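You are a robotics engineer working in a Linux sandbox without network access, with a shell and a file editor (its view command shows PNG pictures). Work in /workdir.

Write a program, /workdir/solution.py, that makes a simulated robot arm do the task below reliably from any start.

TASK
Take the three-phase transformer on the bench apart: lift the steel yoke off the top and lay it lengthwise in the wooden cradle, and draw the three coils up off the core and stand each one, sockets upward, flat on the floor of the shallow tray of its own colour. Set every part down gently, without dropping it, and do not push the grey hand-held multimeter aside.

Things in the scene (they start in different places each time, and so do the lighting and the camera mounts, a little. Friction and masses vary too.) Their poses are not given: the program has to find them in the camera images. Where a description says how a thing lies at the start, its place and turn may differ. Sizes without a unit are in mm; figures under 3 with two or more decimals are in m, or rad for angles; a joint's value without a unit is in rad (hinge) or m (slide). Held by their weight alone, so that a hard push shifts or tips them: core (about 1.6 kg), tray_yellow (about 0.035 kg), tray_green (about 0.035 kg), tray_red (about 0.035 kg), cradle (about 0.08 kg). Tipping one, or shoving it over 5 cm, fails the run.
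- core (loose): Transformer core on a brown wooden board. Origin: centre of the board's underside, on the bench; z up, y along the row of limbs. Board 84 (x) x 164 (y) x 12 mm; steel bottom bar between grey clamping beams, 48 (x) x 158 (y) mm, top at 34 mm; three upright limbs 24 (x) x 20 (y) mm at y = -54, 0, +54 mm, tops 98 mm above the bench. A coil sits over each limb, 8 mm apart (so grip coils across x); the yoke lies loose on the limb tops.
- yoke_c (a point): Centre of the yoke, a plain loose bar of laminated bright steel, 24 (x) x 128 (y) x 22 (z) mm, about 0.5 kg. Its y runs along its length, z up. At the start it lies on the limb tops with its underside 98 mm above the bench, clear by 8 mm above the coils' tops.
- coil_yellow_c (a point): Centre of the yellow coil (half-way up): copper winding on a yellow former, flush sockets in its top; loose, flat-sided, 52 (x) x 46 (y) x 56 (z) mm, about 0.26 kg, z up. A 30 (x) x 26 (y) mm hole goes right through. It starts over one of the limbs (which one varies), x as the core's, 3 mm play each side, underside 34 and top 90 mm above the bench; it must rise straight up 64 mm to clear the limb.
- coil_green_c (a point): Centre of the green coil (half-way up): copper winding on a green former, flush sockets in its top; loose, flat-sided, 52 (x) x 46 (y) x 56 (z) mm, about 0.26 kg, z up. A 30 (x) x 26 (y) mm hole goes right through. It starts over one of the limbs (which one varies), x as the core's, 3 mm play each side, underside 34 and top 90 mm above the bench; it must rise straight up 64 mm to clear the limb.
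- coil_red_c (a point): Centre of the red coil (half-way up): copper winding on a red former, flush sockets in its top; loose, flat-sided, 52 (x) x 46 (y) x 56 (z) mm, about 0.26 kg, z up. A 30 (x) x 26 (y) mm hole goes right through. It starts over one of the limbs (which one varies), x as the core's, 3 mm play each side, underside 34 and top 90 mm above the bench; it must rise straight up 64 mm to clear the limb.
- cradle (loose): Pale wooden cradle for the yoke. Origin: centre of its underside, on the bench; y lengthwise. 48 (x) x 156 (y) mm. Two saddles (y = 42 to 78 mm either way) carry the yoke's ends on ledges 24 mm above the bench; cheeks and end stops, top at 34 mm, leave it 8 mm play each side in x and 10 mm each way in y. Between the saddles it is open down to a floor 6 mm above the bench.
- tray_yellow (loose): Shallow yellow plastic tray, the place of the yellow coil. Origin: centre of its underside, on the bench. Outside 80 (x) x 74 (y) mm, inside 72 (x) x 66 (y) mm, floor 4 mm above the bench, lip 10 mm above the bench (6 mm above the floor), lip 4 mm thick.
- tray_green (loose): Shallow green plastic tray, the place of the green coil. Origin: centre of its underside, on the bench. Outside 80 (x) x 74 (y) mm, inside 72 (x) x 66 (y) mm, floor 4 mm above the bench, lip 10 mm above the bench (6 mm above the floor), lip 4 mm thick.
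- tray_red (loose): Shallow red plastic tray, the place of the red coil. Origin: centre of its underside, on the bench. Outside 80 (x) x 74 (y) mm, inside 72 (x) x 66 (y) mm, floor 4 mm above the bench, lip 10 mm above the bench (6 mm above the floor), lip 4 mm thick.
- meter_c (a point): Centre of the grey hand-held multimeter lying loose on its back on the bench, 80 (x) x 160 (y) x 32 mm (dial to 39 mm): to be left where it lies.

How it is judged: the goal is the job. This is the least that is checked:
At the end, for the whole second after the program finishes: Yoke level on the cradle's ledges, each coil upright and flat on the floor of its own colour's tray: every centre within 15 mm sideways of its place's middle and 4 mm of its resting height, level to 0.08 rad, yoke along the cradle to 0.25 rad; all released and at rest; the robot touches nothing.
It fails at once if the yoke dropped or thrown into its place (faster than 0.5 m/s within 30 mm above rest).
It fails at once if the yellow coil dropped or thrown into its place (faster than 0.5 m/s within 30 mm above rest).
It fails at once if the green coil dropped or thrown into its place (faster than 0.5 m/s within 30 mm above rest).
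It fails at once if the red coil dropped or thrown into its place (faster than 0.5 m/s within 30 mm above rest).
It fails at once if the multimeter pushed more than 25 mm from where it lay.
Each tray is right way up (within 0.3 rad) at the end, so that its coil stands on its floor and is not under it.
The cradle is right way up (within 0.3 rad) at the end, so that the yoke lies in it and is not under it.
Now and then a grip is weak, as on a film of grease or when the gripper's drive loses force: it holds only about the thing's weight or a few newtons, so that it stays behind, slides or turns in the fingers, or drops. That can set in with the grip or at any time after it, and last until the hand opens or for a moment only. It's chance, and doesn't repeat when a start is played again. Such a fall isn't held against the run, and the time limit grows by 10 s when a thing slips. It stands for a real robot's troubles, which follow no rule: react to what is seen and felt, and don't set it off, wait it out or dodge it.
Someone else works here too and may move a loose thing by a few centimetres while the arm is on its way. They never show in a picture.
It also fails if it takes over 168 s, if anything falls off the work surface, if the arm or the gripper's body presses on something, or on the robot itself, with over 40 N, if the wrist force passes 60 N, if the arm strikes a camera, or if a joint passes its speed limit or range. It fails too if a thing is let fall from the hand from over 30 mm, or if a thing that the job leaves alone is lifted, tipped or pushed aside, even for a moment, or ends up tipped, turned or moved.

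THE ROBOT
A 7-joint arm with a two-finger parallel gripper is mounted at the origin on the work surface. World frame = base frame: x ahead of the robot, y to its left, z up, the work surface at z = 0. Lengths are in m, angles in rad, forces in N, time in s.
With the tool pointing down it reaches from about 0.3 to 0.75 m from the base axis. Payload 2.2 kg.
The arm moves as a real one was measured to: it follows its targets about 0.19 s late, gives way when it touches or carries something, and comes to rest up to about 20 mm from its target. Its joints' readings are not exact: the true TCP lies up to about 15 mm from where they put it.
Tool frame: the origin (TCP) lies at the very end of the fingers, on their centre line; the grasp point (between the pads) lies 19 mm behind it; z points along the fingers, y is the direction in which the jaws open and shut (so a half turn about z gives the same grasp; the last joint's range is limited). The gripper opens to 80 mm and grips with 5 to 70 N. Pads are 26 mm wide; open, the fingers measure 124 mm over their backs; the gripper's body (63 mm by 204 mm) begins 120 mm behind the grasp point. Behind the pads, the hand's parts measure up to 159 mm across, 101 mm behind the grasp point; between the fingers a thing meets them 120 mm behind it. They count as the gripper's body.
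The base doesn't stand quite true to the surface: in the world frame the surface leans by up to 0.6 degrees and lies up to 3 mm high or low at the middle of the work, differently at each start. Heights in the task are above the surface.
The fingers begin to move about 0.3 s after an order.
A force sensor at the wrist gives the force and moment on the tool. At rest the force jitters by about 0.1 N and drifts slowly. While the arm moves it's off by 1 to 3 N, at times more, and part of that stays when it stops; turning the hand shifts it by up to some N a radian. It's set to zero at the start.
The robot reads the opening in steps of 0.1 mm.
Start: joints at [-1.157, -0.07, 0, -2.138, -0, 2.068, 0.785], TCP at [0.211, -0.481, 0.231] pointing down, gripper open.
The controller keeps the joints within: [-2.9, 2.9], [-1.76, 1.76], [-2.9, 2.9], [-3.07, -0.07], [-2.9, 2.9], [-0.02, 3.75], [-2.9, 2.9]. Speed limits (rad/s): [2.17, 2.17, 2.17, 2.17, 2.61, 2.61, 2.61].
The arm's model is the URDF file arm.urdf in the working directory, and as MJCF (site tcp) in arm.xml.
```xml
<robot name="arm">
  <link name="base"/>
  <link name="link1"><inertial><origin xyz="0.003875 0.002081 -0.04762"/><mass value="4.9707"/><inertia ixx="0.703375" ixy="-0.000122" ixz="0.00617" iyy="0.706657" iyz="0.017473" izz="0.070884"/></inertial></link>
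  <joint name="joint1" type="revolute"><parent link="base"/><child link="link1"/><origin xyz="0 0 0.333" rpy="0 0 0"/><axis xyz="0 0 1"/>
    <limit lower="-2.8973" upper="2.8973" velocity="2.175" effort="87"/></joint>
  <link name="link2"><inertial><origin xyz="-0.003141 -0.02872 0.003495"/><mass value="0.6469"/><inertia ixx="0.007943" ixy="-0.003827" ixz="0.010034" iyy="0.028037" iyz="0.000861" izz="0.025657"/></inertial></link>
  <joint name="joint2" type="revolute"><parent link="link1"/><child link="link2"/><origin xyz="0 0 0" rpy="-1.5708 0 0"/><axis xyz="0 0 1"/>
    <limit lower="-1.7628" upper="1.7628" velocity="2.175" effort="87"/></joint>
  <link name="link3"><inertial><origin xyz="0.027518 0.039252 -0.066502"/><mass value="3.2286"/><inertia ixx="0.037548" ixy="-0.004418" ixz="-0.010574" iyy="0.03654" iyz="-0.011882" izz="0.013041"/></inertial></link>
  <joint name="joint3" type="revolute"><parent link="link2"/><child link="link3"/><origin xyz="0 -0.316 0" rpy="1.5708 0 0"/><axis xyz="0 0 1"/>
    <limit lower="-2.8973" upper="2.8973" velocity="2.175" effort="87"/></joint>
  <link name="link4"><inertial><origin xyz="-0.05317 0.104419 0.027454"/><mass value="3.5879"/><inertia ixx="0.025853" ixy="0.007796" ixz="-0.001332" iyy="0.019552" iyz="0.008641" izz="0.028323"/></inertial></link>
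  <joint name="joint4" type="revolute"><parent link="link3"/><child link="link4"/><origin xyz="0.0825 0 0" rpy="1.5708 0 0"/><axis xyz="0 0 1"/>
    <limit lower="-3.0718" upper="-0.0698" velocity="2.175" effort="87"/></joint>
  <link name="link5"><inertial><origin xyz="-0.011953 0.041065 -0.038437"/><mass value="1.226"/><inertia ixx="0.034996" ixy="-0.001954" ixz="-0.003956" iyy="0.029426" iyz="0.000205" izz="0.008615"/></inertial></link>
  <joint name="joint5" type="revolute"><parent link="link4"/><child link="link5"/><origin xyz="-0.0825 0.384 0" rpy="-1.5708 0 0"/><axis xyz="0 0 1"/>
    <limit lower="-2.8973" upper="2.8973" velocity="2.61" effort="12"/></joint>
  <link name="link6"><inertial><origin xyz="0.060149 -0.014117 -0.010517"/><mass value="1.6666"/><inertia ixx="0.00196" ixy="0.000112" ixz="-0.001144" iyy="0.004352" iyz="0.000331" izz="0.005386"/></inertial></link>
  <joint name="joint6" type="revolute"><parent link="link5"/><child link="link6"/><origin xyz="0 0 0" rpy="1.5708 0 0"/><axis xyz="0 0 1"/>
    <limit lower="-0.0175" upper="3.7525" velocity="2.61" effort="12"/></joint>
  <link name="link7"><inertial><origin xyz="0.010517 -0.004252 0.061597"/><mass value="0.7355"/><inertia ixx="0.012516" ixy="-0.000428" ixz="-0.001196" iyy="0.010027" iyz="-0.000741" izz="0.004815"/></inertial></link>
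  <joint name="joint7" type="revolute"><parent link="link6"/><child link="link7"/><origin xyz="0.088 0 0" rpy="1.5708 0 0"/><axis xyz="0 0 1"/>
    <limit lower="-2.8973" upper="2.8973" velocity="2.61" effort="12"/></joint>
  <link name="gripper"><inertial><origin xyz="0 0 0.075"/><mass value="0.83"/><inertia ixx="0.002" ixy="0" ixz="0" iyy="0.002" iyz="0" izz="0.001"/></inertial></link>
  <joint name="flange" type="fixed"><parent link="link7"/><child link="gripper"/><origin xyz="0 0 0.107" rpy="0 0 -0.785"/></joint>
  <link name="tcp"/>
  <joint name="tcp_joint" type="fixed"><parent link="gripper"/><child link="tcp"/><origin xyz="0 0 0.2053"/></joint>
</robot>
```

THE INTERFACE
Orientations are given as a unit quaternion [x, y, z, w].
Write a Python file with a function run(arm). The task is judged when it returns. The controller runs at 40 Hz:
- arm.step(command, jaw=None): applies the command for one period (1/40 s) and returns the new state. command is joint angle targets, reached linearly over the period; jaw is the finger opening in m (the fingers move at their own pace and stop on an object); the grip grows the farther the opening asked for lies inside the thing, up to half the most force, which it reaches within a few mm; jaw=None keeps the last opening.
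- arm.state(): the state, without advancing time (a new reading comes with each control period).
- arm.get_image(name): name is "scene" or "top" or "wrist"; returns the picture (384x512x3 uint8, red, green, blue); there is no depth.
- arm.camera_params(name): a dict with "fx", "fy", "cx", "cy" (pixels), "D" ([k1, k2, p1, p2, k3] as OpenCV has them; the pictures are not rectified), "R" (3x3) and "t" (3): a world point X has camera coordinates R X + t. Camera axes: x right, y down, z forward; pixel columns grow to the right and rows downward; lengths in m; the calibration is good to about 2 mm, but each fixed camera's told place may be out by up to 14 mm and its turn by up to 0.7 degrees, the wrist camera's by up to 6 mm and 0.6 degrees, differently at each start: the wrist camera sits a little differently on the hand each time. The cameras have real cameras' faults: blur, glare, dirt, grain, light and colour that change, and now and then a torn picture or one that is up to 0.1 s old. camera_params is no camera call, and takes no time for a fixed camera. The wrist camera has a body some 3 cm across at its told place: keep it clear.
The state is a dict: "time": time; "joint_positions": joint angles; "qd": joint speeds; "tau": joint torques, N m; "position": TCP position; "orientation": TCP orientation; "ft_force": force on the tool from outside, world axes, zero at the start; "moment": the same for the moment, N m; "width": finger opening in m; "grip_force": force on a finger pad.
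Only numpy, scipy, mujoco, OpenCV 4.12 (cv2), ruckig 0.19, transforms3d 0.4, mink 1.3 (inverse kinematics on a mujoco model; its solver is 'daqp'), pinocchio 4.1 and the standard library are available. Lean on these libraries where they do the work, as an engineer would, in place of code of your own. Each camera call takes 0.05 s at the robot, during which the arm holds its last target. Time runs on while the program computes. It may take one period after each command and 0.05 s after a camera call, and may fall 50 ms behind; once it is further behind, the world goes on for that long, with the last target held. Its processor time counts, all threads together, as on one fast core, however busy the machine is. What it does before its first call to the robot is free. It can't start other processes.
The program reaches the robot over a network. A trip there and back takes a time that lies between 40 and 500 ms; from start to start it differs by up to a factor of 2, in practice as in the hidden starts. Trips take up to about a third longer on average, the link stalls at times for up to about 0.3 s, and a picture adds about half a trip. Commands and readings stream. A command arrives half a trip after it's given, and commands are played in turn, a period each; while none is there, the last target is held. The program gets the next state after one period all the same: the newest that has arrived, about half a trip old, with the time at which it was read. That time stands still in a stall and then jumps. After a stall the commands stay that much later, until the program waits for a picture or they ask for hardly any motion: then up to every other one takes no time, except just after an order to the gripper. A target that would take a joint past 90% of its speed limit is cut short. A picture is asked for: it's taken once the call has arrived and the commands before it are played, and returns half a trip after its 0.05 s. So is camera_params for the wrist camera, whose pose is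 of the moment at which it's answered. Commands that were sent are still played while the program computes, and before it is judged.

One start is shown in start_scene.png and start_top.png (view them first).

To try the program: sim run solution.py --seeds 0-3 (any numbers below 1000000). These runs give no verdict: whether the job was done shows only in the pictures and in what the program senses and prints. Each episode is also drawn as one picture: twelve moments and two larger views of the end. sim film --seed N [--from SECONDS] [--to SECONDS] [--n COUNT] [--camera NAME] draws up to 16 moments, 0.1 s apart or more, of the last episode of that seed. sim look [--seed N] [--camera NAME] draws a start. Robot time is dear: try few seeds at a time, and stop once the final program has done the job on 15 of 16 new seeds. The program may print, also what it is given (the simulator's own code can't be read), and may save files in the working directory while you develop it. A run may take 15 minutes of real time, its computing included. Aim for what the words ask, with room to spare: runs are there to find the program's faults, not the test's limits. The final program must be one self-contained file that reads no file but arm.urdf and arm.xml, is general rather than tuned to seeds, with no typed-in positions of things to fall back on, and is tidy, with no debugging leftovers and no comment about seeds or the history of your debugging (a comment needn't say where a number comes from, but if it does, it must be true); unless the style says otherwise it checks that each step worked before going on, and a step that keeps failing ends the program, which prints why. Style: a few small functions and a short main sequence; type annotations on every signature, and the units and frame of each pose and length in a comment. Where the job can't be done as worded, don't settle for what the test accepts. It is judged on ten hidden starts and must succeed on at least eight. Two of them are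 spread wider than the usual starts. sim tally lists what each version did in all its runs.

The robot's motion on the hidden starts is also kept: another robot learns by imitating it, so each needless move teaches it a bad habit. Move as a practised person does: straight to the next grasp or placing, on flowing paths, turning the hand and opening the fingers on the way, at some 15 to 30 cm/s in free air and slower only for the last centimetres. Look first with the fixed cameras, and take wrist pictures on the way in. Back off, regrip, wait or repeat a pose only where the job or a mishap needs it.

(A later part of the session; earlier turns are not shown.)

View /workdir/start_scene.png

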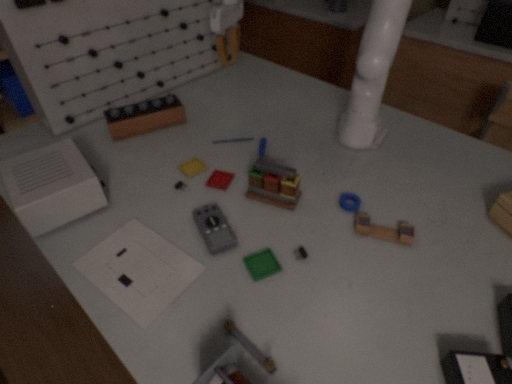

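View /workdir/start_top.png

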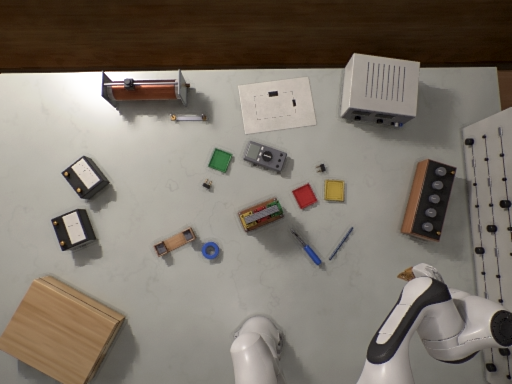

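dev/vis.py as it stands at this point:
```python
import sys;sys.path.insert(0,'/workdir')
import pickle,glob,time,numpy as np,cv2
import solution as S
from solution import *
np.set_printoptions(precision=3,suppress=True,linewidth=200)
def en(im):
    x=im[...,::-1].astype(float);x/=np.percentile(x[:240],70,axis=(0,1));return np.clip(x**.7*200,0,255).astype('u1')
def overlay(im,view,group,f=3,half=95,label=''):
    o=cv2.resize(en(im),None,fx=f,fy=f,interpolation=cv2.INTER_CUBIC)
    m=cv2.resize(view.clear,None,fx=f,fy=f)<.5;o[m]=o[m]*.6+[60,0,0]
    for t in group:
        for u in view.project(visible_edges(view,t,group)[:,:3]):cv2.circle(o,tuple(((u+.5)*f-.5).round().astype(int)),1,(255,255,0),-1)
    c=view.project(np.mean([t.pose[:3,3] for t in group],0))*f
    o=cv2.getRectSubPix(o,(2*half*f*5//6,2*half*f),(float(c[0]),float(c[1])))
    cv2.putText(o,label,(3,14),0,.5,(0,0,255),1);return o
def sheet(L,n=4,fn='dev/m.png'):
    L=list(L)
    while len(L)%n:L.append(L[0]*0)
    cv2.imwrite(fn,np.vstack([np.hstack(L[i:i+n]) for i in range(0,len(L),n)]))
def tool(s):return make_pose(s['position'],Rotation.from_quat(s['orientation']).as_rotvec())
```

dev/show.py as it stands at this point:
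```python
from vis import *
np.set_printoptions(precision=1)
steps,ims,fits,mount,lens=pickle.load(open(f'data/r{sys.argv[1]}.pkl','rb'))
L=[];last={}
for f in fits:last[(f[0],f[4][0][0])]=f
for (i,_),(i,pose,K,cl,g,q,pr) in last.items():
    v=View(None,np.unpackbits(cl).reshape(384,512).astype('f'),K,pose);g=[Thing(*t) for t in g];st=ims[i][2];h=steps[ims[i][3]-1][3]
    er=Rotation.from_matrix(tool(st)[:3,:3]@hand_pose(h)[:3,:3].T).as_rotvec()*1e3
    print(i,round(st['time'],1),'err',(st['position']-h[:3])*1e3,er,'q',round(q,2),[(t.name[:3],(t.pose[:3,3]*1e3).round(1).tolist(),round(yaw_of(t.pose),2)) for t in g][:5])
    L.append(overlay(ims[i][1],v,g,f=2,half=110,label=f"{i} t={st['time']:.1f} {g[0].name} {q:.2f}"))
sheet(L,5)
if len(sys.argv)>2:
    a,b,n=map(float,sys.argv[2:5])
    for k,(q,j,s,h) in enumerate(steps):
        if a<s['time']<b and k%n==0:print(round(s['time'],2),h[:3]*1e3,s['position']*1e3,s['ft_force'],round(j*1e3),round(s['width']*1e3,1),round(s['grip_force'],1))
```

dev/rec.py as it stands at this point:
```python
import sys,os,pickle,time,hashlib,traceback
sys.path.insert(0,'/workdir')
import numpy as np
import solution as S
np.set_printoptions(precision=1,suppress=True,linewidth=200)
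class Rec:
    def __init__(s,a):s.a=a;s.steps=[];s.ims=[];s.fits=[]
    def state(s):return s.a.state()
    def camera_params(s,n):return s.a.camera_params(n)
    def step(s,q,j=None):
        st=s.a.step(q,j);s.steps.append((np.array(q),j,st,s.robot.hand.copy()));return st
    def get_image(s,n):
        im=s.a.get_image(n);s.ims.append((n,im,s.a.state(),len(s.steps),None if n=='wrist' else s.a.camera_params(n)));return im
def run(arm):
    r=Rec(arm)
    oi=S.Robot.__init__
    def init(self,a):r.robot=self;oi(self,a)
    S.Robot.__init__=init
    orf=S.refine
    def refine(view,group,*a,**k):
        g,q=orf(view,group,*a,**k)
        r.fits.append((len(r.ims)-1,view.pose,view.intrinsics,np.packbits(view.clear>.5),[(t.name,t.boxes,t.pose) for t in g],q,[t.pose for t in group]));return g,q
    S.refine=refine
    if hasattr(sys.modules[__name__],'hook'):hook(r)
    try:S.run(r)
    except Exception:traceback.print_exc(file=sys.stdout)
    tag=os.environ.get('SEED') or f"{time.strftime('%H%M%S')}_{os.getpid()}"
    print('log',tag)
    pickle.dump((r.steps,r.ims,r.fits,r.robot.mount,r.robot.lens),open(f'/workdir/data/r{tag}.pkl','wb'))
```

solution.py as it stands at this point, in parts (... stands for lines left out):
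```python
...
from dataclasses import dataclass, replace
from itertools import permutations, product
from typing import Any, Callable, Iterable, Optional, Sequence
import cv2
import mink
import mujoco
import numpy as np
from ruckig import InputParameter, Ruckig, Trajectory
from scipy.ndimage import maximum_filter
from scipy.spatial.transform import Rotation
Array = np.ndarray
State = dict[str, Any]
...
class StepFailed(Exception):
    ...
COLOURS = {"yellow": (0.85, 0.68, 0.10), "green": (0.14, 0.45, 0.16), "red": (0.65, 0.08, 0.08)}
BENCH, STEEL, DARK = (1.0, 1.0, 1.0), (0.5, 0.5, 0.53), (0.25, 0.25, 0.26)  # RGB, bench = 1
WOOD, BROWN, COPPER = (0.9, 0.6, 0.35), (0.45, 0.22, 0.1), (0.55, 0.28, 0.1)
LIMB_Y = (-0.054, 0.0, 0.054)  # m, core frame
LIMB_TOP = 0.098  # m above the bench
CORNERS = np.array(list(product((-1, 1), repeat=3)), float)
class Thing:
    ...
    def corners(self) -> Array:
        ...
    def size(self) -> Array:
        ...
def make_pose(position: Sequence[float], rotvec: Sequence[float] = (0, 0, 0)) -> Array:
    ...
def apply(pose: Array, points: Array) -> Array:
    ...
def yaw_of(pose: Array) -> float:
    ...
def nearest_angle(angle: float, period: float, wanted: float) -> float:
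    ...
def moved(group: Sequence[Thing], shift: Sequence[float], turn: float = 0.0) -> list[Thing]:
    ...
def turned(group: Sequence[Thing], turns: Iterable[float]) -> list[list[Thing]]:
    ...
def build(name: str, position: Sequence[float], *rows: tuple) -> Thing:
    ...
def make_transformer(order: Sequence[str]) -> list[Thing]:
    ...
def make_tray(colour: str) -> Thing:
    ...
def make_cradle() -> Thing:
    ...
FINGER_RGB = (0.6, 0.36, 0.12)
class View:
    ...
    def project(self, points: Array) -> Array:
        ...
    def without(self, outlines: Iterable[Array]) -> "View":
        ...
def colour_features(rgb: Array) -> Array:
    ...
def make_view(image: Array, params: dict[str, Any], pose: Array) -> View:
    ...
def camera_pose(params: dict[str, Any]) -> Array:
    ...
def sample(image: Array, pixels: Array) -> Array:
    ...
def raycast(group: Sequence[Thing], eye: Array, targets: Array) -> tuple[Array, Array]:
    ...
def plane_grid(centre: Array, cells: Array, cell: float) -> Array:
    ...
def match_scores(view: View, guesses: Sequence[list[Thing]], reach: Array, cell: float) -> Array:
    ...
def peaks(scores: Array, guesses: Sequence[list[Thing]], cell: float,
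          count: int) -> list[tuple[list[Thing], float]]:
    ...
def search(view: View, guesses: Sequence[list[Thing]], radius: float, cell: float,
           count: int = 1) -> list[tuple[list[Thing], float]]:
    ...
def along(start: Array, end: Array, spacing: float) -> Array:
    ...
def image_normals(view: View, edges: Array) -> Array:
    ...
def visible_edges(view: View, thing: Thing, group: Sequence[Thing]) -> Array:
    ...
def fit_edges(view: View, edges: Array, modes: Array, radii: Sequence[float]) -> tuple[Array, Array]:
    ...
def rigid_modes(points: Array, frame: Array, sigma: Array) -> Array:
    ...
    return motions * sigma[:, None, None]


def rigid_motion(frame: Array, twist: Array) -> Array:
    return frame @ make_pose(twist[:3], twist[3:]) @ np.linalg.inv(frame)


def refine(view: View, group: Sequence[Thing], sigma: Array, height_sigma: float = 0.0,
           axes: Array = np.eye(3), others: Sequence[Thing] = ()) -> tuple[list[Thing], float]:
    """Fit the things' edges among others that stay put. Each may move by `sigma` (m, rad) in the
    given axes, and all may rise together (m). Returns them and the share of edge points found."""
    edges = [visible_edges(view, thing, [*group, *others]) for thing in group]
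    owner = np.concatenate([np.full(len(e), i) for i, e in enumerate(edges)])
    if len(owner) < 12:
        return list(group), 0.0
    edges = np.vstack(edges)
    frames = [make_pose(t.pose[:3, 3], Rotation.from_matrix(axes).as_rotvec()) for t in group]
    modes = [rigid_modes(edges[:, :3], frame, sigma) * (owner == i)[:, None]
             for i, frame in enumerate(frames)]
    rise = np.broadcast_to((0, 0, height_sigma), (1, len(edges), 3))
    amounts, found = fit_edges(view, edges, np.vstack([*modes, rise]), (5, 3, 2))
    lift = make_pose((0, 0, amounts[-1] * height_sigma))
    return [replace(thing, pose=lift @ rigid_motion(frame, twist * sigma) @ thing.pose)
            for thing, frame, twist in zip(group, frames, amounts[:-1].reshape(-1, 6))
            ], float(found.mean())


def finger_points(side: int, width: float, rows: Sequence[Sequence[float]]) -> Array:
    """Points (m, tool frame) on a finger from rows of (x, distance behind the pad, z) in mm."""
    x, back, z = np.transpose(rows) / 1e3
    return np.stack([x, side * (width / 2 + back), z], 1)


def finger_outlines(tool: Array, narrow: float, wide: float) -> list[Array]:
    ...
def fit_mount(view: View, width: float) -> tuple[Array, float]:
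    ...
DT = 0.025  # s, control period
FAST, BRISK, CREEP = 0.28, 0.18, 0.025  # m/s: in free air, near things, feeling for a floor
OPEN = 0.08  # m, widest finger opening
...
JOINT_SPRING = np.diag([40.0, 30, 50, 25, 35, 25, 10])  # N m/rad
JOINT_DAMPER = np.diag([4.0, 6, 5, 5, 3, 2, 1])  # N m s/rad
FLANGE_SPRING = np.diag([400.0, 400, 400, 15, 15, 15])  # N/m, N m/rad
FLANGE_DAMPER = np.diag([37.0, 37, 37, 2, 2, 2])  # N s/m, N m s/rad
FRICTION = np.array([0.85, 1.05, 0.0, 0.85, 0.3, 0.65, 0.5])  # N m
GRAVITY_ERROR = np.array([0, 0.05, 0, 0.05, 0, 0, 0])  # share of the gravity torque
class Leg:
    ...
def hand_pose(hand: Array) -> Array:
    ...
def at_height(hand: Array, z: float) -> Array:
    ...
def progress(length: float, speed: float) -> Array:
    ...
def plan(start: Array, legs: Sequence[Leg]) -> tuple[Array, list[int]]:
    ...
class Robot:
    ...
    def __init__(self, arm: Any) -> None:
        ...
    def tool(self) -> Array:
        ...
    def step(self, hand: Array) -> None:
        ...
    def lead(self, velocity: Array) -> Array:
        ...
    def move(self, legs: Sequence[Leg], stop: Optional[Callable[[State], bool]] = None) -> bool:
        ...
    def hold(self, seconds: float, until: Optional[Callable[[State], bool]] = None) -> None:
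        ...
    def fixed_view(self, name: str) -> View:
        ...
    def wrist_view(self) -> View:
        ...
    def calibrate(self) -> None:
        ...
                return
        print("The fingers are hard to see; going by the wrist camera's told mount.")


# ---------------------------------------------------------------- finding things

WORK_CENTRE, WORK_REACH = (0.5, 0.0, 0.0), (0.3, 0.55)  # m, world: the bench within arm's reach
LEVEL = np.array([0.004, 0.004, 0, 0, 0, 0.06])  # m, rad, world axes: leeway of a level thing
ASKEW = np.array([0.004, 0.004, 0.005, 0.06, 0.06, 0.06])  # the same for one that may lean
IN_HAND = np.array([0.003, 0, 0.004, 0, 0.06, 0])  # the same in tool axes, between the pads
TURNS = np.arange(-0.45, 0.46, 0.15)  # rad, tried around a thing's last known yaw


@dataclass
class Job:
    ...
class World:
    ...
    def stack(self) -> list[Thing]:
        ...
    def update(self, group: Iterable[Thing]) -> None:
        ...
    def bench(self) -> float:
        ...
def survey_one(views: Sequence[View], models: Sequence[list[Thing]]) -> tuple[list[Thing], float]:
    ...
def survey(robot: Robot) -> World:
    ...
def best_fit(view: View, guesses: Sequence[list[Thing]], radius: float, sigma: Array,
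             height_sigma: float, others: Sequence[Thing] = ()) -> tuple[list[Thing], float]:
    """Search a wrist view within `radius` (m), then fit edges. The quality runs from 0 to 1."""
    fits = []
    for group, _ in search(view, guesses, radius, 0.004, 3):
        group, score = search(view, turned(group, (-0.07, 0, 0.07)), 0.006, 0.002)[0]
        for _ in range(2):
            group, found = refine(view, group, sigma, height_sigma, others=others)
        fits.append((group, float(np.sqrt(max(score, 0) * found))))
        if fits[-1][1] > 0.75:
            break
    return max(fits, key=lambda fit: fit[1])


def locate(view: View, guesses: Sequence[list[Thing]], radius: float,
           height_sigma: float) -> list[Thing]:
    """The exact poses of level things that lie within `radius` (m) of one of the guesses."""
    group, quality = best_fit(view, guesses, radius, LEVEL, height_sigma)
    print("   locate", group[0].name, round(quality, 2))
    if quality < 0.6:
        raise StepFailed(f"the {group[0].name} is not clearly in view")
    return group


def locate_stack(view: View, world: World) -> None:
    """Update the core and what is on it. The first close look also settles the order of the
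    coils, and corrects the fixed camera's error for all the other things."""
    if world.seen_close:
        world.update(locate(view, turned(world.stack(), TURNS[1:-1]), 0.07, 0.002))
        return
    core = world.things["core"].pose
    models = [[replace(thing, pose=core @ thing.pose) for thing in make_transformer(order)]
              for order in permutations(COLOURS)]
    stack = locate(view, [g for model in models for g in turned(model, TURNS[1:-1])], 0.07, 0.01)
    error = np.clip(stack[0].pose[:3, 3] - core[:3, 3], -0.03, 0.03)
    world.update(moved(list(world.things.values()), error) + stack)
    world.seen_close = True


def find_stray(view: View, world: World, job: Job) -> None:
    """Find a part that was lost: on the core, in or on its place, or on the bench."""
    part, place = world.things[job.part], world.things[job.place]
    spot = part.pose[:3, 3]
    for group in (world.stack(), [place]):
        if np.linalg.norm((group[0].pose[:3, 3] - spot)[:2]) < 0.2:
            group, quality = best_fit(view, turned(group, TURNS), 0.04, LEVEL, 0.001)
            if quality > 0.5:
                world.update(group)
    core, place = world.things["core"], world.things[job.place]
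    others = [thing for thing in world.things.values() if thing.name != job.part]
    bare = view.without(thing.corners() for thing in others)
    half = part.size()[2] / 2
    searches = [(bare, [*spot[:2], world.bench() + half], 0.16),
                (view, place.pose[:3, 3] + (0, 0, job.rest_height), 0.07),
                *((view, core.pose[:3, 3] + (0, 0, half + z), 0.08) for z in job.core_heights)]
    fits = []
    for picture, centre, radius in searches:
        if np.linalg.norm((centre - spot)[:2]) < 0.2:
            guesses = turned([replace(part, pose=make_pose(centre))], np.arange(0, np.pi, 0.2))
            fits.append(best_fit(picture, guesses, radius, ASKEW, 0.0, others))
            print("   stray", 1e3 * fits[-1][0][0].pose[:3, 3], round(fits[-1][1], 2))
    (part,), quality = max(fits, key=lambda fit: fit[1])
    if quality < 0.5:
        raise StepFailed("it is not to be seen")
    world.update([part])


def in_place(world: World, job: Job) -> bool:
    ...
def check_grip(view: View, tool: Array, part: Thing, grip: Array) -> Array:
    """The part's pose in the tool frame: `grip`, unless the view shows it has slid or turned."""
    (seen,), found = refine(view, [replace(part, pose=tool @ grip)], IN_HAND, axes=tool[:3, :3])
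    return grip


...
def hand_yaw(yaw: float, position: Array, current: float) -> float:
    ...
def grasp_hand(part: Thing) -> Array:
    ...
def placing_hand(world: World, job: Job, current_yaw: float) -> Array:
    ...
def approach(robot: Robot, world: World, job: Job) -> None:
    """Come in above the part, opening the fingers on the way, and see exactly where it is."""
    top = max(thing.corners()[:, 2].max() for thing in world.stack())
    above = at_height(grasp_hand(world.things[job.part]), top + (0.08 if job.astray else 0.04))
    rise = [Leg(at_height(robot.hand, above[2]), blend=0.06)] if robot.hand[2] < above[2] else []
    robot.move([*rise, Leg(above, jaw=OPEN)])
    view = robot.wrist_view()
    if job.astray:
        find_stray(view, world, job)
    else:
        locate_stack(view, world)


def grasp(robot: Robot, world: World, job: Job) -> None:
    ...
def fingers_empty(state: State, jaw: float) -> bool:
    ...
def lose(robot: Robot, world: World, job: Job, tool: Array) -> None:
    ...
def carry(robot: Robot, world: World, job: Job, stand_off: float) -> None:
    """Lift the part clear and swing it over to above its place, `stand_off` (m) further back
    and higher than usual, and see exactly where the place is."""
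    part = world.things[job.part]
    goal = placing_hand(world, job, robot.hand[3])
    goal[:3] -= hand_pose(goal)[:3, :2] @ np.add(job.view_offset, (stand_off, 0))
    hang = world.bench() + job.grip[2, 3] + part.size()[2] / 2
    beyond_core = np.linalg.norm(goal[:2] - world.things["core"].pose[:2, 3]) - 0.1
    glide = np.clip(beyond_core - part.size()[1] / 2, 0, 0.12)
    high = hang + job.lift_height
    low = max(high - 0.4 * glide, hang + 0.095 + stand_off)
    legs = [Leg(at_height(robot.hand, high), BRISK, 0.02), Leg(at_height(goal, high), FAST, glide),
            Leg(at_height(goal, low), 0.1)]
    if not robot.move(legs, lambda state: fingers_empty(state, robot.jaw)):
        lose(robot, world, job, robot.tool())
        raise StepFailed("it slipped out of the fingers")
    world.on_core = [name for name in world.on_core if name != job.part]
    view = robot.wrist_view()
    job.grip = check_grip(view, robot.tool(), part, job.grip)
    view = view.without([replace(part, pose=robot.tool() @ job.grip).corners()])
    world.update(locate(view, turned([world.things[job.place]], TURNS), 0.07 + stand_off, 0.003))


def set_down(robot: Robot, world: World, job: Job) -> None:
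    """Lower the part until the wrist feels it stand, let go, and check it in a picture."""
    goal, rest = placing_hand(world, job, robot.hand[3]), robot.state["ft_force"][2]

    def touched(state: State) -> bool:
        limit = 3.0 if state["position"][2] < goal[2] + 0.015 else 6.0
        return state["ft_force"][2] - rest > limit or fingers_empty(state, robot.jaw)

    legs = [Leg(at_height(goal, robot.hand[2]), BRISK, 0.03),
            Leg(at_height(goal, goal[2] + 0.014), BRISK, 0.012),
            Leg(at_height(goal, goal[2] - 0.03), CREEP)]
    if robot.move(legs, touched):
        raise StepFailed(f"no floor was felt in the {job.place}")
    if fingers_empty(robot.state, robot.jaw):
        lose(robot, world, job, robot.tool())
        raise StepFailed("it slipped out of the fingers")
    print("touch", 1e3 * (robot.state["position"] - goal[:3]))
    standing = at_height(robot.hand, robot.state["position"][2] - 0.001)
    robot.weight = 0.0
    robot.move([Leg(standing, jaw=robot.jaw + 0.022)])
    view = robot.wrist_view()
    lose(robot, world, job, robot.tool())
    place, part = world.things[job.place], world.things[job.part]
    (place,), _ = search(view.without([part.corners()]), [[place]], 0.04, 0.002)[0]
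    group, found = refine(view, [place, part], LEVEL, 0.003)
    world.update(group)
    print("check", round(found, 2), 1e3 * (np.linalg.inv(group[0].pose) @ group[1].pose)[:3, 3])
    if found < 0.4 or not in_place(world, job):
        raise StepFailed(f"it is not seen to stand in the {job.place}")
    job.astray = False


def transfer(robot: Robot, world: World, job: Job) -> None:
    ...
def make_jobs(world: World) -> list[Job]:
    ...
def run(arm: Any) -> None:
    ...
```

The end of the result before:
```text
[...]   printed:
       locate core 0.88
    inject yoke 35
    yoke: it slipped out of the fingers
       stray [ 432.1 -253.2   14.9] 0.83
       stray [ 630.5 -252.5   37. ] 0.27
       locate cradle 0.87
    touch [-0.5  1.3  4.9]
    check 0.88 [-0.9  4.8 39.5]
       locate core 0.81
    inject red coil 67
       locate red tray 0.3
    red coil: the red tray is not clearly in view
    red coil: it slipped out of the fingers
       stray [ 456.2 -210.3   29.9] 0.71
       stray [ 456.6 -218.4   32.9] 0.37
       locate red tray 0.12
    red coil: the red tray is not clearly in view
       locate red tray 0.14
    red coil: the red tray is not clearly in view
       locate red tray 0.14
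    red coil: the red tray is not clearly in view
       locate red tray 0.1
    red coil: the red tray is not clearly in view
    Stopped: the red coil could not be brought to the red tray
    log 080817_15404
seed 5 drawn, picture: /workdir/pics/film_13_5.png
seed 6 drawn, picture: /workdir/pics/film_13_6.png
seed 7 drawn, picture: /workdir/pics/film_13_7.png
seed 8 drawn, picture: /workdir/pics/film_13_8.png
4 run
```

```bash
cd /workdir; cat > dev/st.py <<'E'
from vis import *
L=[]
for f in sorted(glob.glob('data/stray_*.pkl'),key=lambda f:[int(x) for x in f[:-4].split('_')[1:]]):
    im=pickle.load(open(f,'rb'))[0];o=en(im)[:300,30:480].copy();cv2.putText(o,f[5:],(3,14),0,.5,(0,0,255),1);L.append(o)
sheet(L,4)
E
python dev/st.py; python dev/show.py 080817_15404 | cut -c1-200; cp dev/m.png dev/m2.png; python dev/st.py
```

View /workdir/dev/m.png

View /workdir/dev/m2.png

```text
3 5.7 err [ 0.5  0.5 -0.5] [-0.  -0.8  2.8] q 0.91 [('cor', [554.6, -1.3, 1.8], -0.01), ('yok', [554.3, -0.8, 110.8], -0.0), ('yel', [552.9, -56.1, 63.8], -0.03), ('red', [553.7, 7.0, 63.8], -0.0), ('
4 10.6 err [-0.   1.2  0.6] [-1.   0.8  2.5] q 0.93 [('cra', [642.0, -265.0, 1.7], -0.12)]
4 10.6 err [-0.   1.2  0.6] [-1.   0.8  2.5] q 0.27 [('yok', [630.5, -252.5, 37.0], 2.75)]
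5 16.7 err [-0.1 -0.1 -1.4] [-2.   1.2  1.1] q 0.81 [('yok', [625.5, -276.2, 105.9], -0.12)]
5 16.7 err [-0.1 -0.1 -1.4] [-2.   1.2  1.1] q 0.9 [('cra', [641.1, -264.4, 0.7], -0.11)]
6 19.6 err [-0.7  1.4  0.7] [-2.7  1.6  3. ] q 0.88 [('cra', [641.4, -263.2, 4.0], -0.11), ('yok', [641.0, -258.3, 43.5], -0.11)]
7 22.2 err [ 0.4 -0.1 -0.8] [-0.7  2.1  1.6] q 0.78 [('cor', [555.2, -1.3, 3.4], -0.01), ('yel', [553.6, -54.6, 65.4], -0.02), ('gre', [554.4, 53.1, 65.4], -0.01), ('red', [554.3, 7.8, 65.4], 0.01)]
8 27.0 err [ 2.1 -1.1  4.3] [-2.7 -3.1 -0.4] q 0.01 [('red', [417.1, -309.3, 130.2], -0.31)]
8 27.0 err [ 2.1 -1.1  4.3] [-2.7 -3.1 -0.4] q 0.07 [('red', [362.7, -220.6, 1.8], 0.06)]
9 28.6 err [0.2 0.1 0.6] [ 0.2 -0.2  0. ] q 0.0 [('red', [372.3, -343.7, 1.9], -0.84)]
9 28.6 err [0.2 0.1 0.6] [ 0.2 -0.2  0. ] q 0.18 [('red', [390.1, -385.0, 36.2], 1.54)]
10 34.1 err [ 0.8 -0.5 -1.5] [-0.8 -0.4  4. ] q 0.47 [('red', [416.1, -307.9, 127.9], 2.83)]
10 34.1 err [ 0.8 -0.5 -1.5] [-0.8 -0.4  4. ] q 0.0 [('red', [484.3, -256.0, 1.8], -0.01)]
11 35.8 err [-0.5 -0.3 -2.2] [ 0.9  1.4 -0.2] q 0.4 [('red', [402.5, -345.7, 165.7], 2.83)]
11 35.8 err [-0.5 -0.3 -2.2] [ 0.9  1.4 -0.2] q 0.0 [('red', [331.1, -389.2, 1.9], -0.39)]
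12 36.8 err [-0.5 -0.3 -2.2] [ 0.9  1.4 -0.2] q 0.41 [('red', [402.5, -345.7, 165.8], 2.83)]
12 36.8 err [-0.5 -0.3 -2.2] [ 0.9  1.4 -0.2] q 0.0 [('red', [331.4, -388.9, 1.8], -0.39)]
13 37.8 err [-0.5 -0.3 -2.2] [ 0.9  1.4 -0.1] q 0.44 [('red', [402.5, -345.8, 165.6], 2.83)]
13 37.8 err [-0.5 -0.3 -2.2] [ 0.9  1.4 -0.1] q 0.0 [('red', [331.1, -389.4, 1.9], -0.39)]
```

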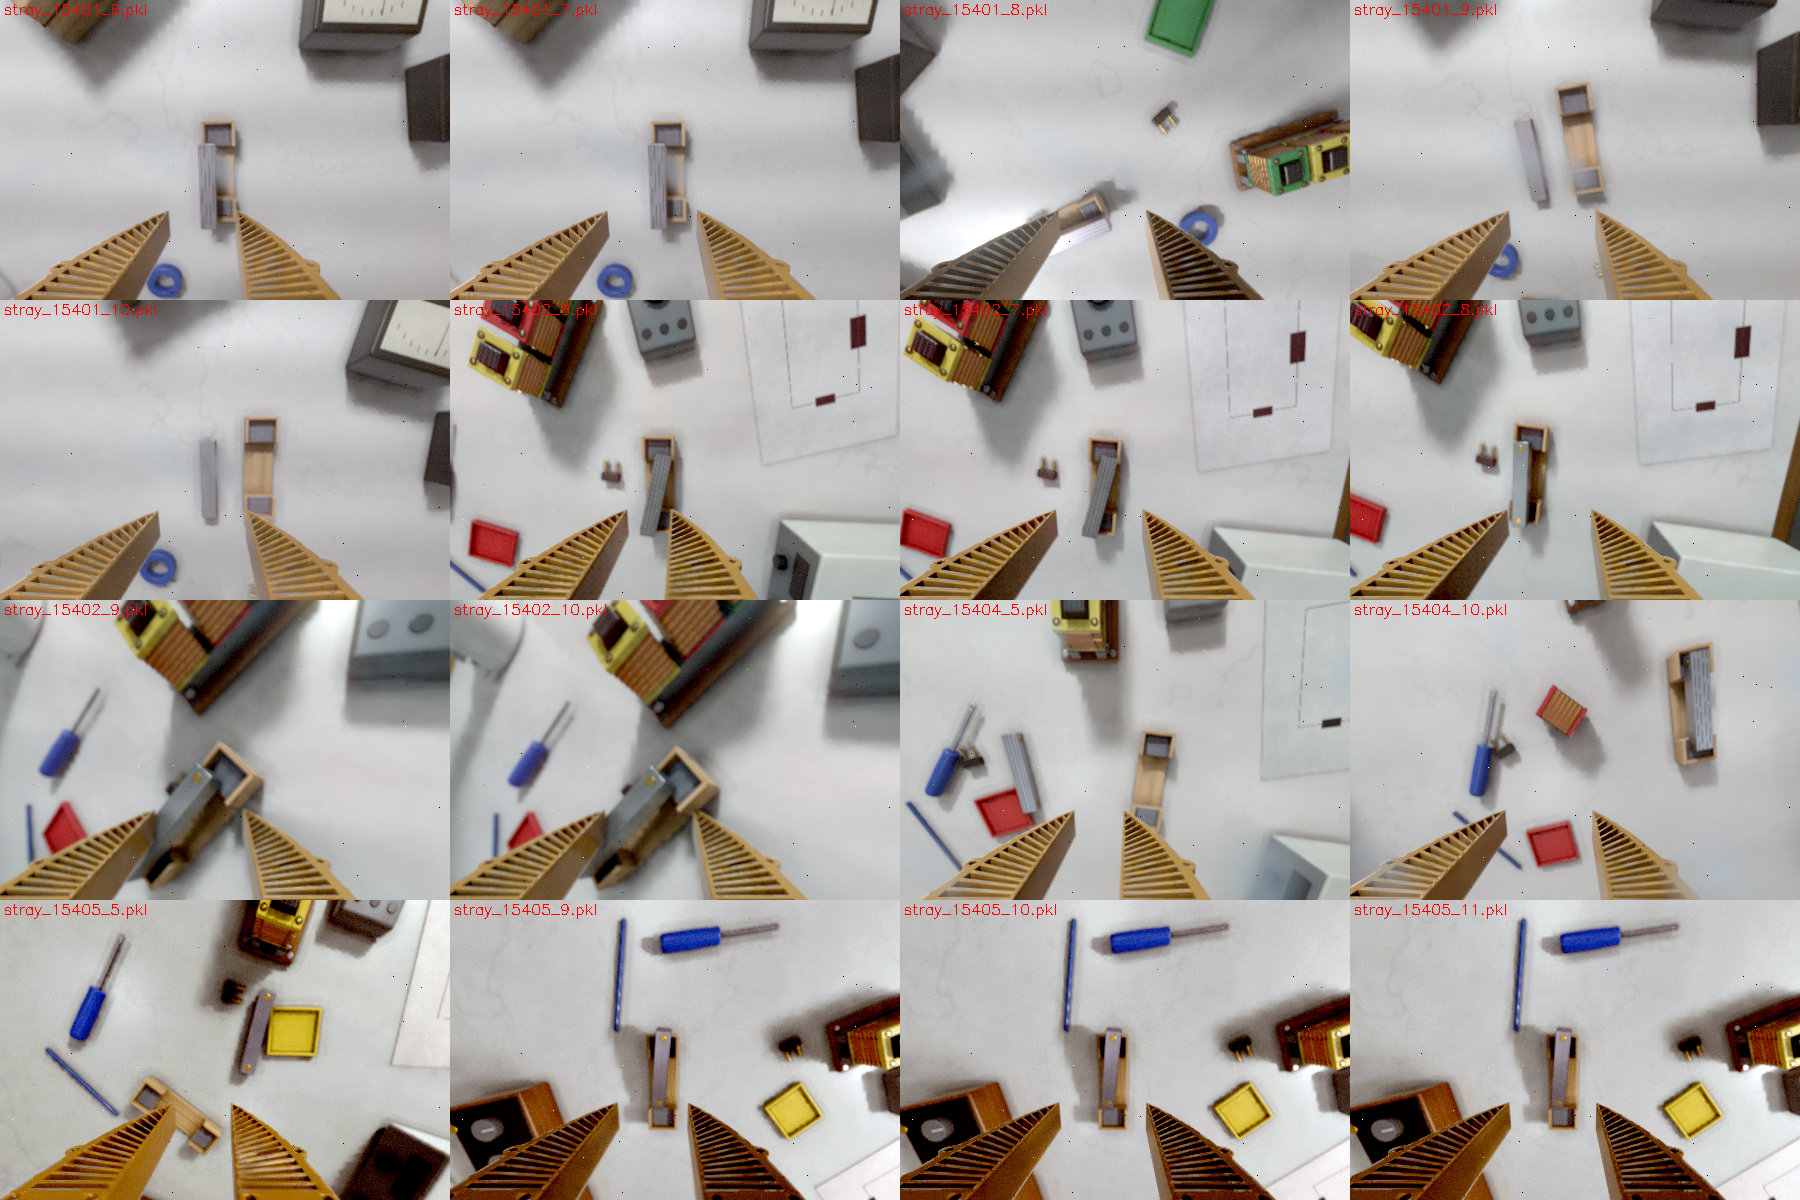

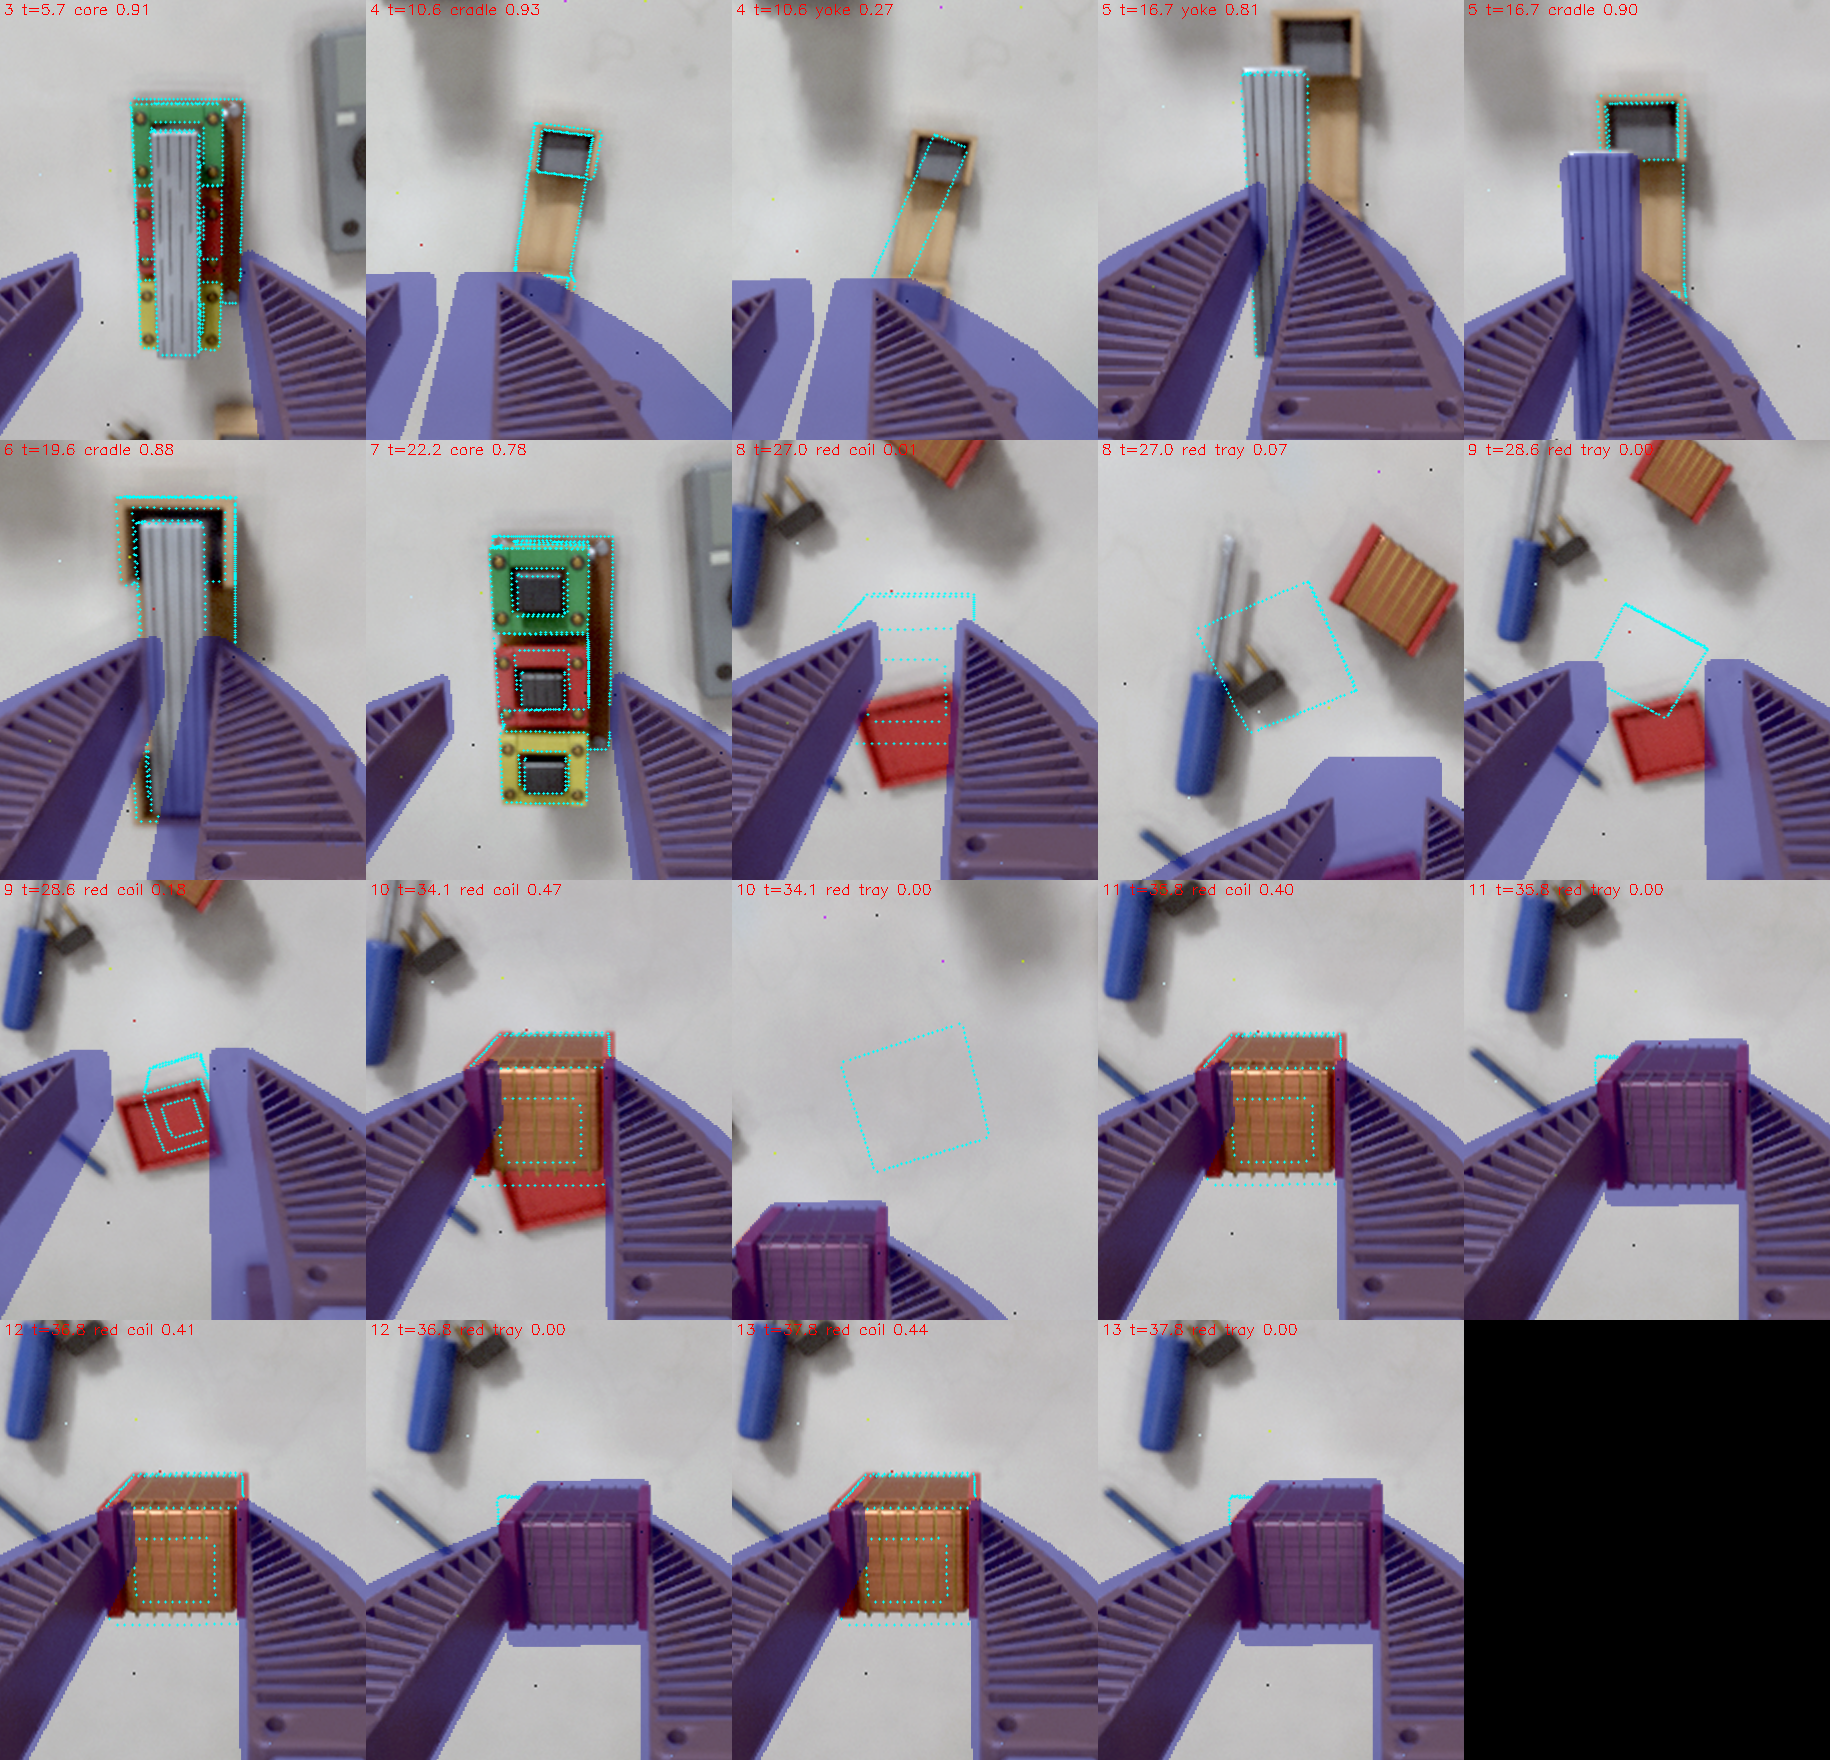

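```bash
cd /workdir; python - <<'E'
s=open('solution.py').read()
def sub(a,b,new):
    global s
    i=s.index(a);j=s.index(b,i);s=s[:i]+new+s[j:]
def rep(a,b):
    global s
    assert a in s,a
    s=s.replace(a,b)
sub("def refine(","def finger_points",'''def refine(view: View, group: Sequence[Thing], sigma: Array, others: Sequence[Thing] = (),
           axes: Array = np.eye(3), radii: Sequence[float] = (5, 3, 2)) -> tuple[list[Thing], float]:
    """Move the group as one, by about `sigma` (m, rad) in the given axes, onto the picture's
    edges; `others` stay put. Returns it and the share of its edge points that were found."""
    edges = np.vstack([visible_edges(view, thing, [*group, *others]) for thing in group])
    if len(edges) < 12:
        return list(group), 0.0
    frame = make_pose(group[0].pose[:3, 3], Rotation.from_matrix(axes).as_rotvec())
    amounts, found = fit_edges(view, edges, rigid_modes(edges[:, :3], frame, sigma), radii)
    motion = rigid_motion(frame, amounts * sigma)
    return [replace(thing, pose=motion @ thing.pose) for thing in group], float(found.mean())


''')
rep("LEVEL = np.array([0.004, 0.004, 0, 0, 0, 0.06])","LEVEL = np.array([0.004, 0.004, 0.003, 0, 0, 0.06])")
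rep("IN_HAND = ","PLAY = np.array([0.0015, 0.0015, 0, 0, 0, 0.02])  # the same for a part on its seat\nIN_HAND = ")
rep("             height_sigma: float, others","             others")
rep("refine(view, group, sigma, height_sigma, others=others)","refine(view, group, sigma, others)")
rep('''def locate(view: View, guesses: Sequence[list[Thing]], radius: float,
           height_sigma: float) -> list[Thing]:''','''def locate(view: View, guesses: Sequence[list[Thing]], radius: float,
           sigma: Array = LEVEL) -> list[Thing]:''')
rep("best_fit(view, guesses, radius, LEVEL, height_sigma)","best_fit(view, guesses, radius, sigma)")
rep("TURNS[1:-1]), 0.07, 0.002))","TURNS[1:-1]), 0.07))")
rep("    stack = locate(view, [g for model in models for g in turned(model, TURNS[1:-1])], 0.07, 0.01)","    guesses = [guess for model in models for guess in turned(model, TURNS[1:-1])]\n    stack = locate(view, guesses, 0.07, LEVEL * (1, 1, 3, 1, 1, 1))")
rep("0.04, LEVEL, 0.001)","0.04, LEVEL)");rep("ASKEW, 0.0, others","ASKEW, others");rep("0.07 + stand_off, 0.003)","0.07 + stand_off)")
rep('''        locate_stack(view, world)
''','''        locate_stack(view, world)
        others = [thing for thing in world.stack() if thing.name != job.part]
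        world.update(refine(view, [world.things[job.part]], PLAY, others, radii=(3, 2))[0])
''')
rep('''    group, found = refine(view, [place, part], LEVEL, 0.003)
    world.update(group)
''','''    (place,), found = refine(view, [place], LEVEL, [part])
    (part,), _ = refine(view, [part], PLAY, [place])
    group = [place, part]
    world.update(group)
''')
rep('''    (seen,), found = refine(view, [replace(part, pose=tool @ grip)], IN_HAND, axes=tool[:3, :3])
''','''    (seen,), found = refine(view, [replace(part, pose=tool @ grip)], IN_HAND, axes=tool[:3, :3])
    d = np.linalg.inv(tool) @ seen.pose
    print("   hand", round(found, 2), 1e3 * (d - grip)[:3, 3], round(d[0, 2], 3))
''')
rep('''    view = robot.wrist_view()
    job.grip = check''','''    view = robot.wrist_view()
    job.grip = check''')
open('solution.py','w').write(s)
E
mkdir -p data/old; mv data/r0*.pkl data/old; sim run dev/rec.py --seeds 7-14 | grep -v "drawn"
```

```text
seed 7: ran (49.57 s, 1.93 s of it while the program computed)
  peaks (forces smoothed over 0.04 s; joint_speed as a share of its limit): {'wrist_N': 7.99, 'joint_speed': 0.4}
  printed:
       locate core 0.79
       hand 0.72 [-0.2 -0.   0.5] -0.018
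       locate cradle 0.87
    touch [-0.5  0.8  2.1]
    check 0.9 [ 1.  -0.2 34.8]
       locate core 0.82
       hand 0.89 [0.7 0.  0.5] 0.024
       locate green tray 0.97
    touch [-1.1  0.9  2.9]
    check 0.95 [ 0.3  0.6 33.5]
       locate core 0.83
       hand 0.49 [-0.6 -0.   1.7] 0.026
       locate red tray 0.96
    touch [-0.4 -0.2 -2.2]
    check 0.95 [ 0.2 -3.  29.7]
       locate core 0.86
       hand 0.72 [-1.2  0.   0.6] 0.044
       locate yellow tray 0.97
    touch [ 0.6  0.8 -0.2]
    check 0.94 [ 0.8 -0.3 30.8]
    log 081030_20443
seed 8: ran (46.58 s, 1.81 s of it while the program computed)
  peaks (forces smoothed over 0.04 s; joint_speed as a share of its limit): {'wrist_N': 7.17, 'joint_speed': 0.44}; upsets: ['cradle was moved 16 mm at 8.9 s']
  printed:
       locate core 0.88
       hand 0.75 [-2.   0.   0.9] 0.014
       locate cradle 0.81
    touch [-0.5  1.4 -1.6]
    check 0.89 [-1.4 -0.6 33.5]
       locate core 0.89
       hand 0.46 [-0.1  0.   1.5] 0.021
       locate red tray 0.98
    touch [-0.3  0.   1.2]
    check 0.94 [ 0.  -0.6 32.5]
       locate core 0.85
       hand 0.76 [-1.5 -0.   1.2] 0.04
       locate yellow tray 0.97
    touch [-0.5  0.   0.1]
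    check 0.95 [ 1.5 -2.1 30.8]
       locate core 0.81
       hand 0.89 [ 0.1 -0.   1.3] 0.039
       locate green tray 0.98
    touch [-0.5  0.1  1.2]
    check 0.95 [ 1.2 -1.1 32.5]
    log 081029_20447
seed 9: ran (45.23 s, 2.58 s of it while the program computed)
  peaks (forces smoothed over 0.04 s; joint_speed as a share of its limit): {'wrist_N': 6.97, 'joint_speed': 0.35}; upsets: ['cradle was moved 22 mm at 9.3 s']
  printed:
       locate core 0.84
       hand 0.7 [-1.1 -0.   3.1] 0.019
       locate cradle 0.91
    touch [-0.5 -0.1  1.8]
    check 0.95 [ 2.1  0.2 35.9]
       locate core 0.81
       hand 0.71 [-1.7  0.   3.2] 0.043
       locate green tray 0.97
    touch [-0.5  0.7  2.6]
    check 0.93 [ 2.4 -0.5 33.9]
       locate core 0.77
       hand 0.49 [-1.2  0.   2.8] 0.019
       locate yellow tray 0.98
    touch [ 0.5 -0.1  3.6]
    check 0.96 [ 0.2 -1.2 34.6]
       locate core 0.88
       hand 0.36 [-0.   0.   2.6] 0.007
       locate red tray 0.98
    touch [0.5 1.  3.2]
    check 0.94 [ 3.9  1.1 34.7]
    log 081024_20444
seed 10: ran (45.99 s, 1.93 s of it while the program computed)
  peaks (forces smoothed over 0.04 s; joint_speed as a share of its limit): {'wrist_N': 11.24, 'joint_speed': 0.51}
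  printed:
       locate core 0.86
       hand 0.78 [-1.1  0.  -1.7] -0.007
       locate cradle 0.88
    touch [-0.2  1.9  1.7]
    check 0.94 [-0.1 -0.  33.5]
       locate core 0.87
       hand 0.42 [-0.   0.   0.1] 0.02
       locate red tray 0.99
    touch [-1.   1.3  2.2]
    check 0.94 [-0.3 -0.5 32.8]
       locate core 0.84
       hand 0.9 [ 0.7 -0.  -0.3] 0.026
       locate green tray 0.98
    touch [-0.7  0.1  0.4]
    check 0.94 [-1.1 -1.5 30.8]
       locate core 0.85
       hand 0.72 [-1.2 -0.  -1. ] 0.038
       locate yellow tray 0.98
    touch [ 0.2  0.9 -0.9]
    check 0.96 [ 0.6 -1.8 29.8]
    log 081030_20445
seed 11: ran (48.09 s, 2.09 s of it while the program computed)
  peaks (forces smoothed over 0.04 s; joint_speed as a share of its limit): {'wrist_N': 7.73, 'joint_speed': 0.61}
  printed:
       locate core 0.7
       hand 0.65 [-0.6  0.   1.4] 0.015
       locate cradle 0.85
    touch [ 1.2  1.6 -2.2]
    check 0.87 [ 1.7  0.3 33.8]
       locate core 0.83
       hand 0.72 [-0.8  0.   1.6] 0.033
       locate green tray 0.97
    touch [-1.1  0.2  2.9]
    check 0.96 [ 1.4 -2.5 33.8]
       locate core 0.86
       hand 0.43 [-0.2 -0.   0.2] 0.009
       locate red tray 0.98
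    touch [-0.3  0.  -0.5]
    check 0.94 [-0.3 -2.3 30.6]
       locate core 0.77
       hand 0.65 [-1.2  0.   2.4] 0.048
       locate yellow tray 0.97
    touch [-0.7  0.2  2.3]
    check 0.95 [ 1.  -1.2 34. ]
    log 081148_23641
seed 12: ran (47.18 s, 2.13 s of it while the program computed)
  peaks (forces smoothed over 0.04 s; joint_speed as a share of its limit): {'wrist_N': 7.17, 'joint_speed': 0.56}
  printed:
       locate core 0.76
       hand 0.79 [-0.5 -0.   1.6] 0.007
       locate cradle 0.89
    touch [ 1.3 -0.5  0.4]
    check 0.78 [ 2.5 -1.6 36.2]
       locate core 0.79
       hand 0.42 [-0.9  0.   4.5] -0.005
       locate red tray 0.98
    touch [-0.9  0.   5.5]
    check 0.95 [-0.7  1.1 36.6]
       locate core 0.78
       hand 0.75 [-0.1  0.   0.3] 0.043
       locate yellow tray 0.97
    touch [ 0.2  1.  -5.8]
    check 0.2 [ 1.4 -7.9 27. ]
    yellow coil: it is not seen to stand in the yellow tray
       stray [366.5 205.4  33.2] 0.38
       stray [396.6 221.7  38.7] 0.77
       locate core 0.73
       hand 0.74 [-0.2  0.   2.1] 0.038
       locate green tray 0.96
    touch [-0.7  0.3  0.7]
    check 0.94 [ 1.4  1.2 32.4]
    log 081152_23900
seed 13: ran (52.02 s, 1.88 s of it while the program computed)
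  peaks (forces smoothed over 0.04 s; joint_speed as a share of its limit): {'wrist_N': 6.84, 'joint_speed': 0.53}; upsets: ['cradle was moved 32 mm at 10.0 s']
  printed:
       locate core 0.79
       hand 0.55 [1.1 0.  1.5] -0.005
       locate cradle 0.46
    yoke: the cradle is not clearly in view
       hand 0.61 [-0.5 -0.   3.6] 0.009
       locate cradle 0.89
    touch [-0.7  1.8 -0.3]
    check 0.89 [ 1.5  1.1 34.6]
       locate core 0.84
       hand 0.64 [ 0.  -0.  -0.1] 0.025
       locate green tray 0.98
    touch [-1.2  0.3 -1.6]
    check 0.94 [ 1.5 -0.9 29.3]
       locate core 0.86
       hand 0.45 [-0.3  0.   0.2] 0.01
       locate red tray 0.99
    touch [-0.2  0.9  0. ]
    check 0.94 [ 3.  -0.2 30.9]
       locate core 0.81
       hand 0.66 [-2.1  0.   1.2] 0.029
       locate yellow tray 0.99
    touch [-1.1  0.1 -0.3]
    check 0.94 [-0.5 -2.  30.9]
    log 081155_23903
seed 14: ran (46.85 s, 2.43 s of it while the program computed)
  peaks (forces smoothed over 0.04 s; joint_speed as a share of its limit): {'wrist_N': 5.95, 'joint_speed': 0.43}
  printed:
       locate core 0.86
       hand 0.66 [-0.1 -0.   3. ] 0.015
       locate cradle 0.86
    touch [ 0.9  1.8 -3.2]
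    check 0.9 [ 2.5 -0.3 32.9]
       locate core 0.85
       hand 0.41 [ 0.  -0.   2.3] 0.012
       locate red tray 0.98
    touch [-1.3  0.1  3.5]
    check 0.94 [-0.6 -0.4 34.3]
       locate core 0.8
       hand 0.78 [-0.  -0.   1.9] 0.044
       locate green tray 0.98
    touch [-0.7  0.1  2.8]
    check 0.95 [ 0.4 -1.  34. ]
       locate core 0.85
       hand 0.7 [-1.4  0.  -0.1] 0.045
       locate yellow tray 0.98
    touch [-0.7  0.6 -2.1]
    check 0.94 [ 1.  -1.7 29.4]
    log 081150_23956
8 run
```

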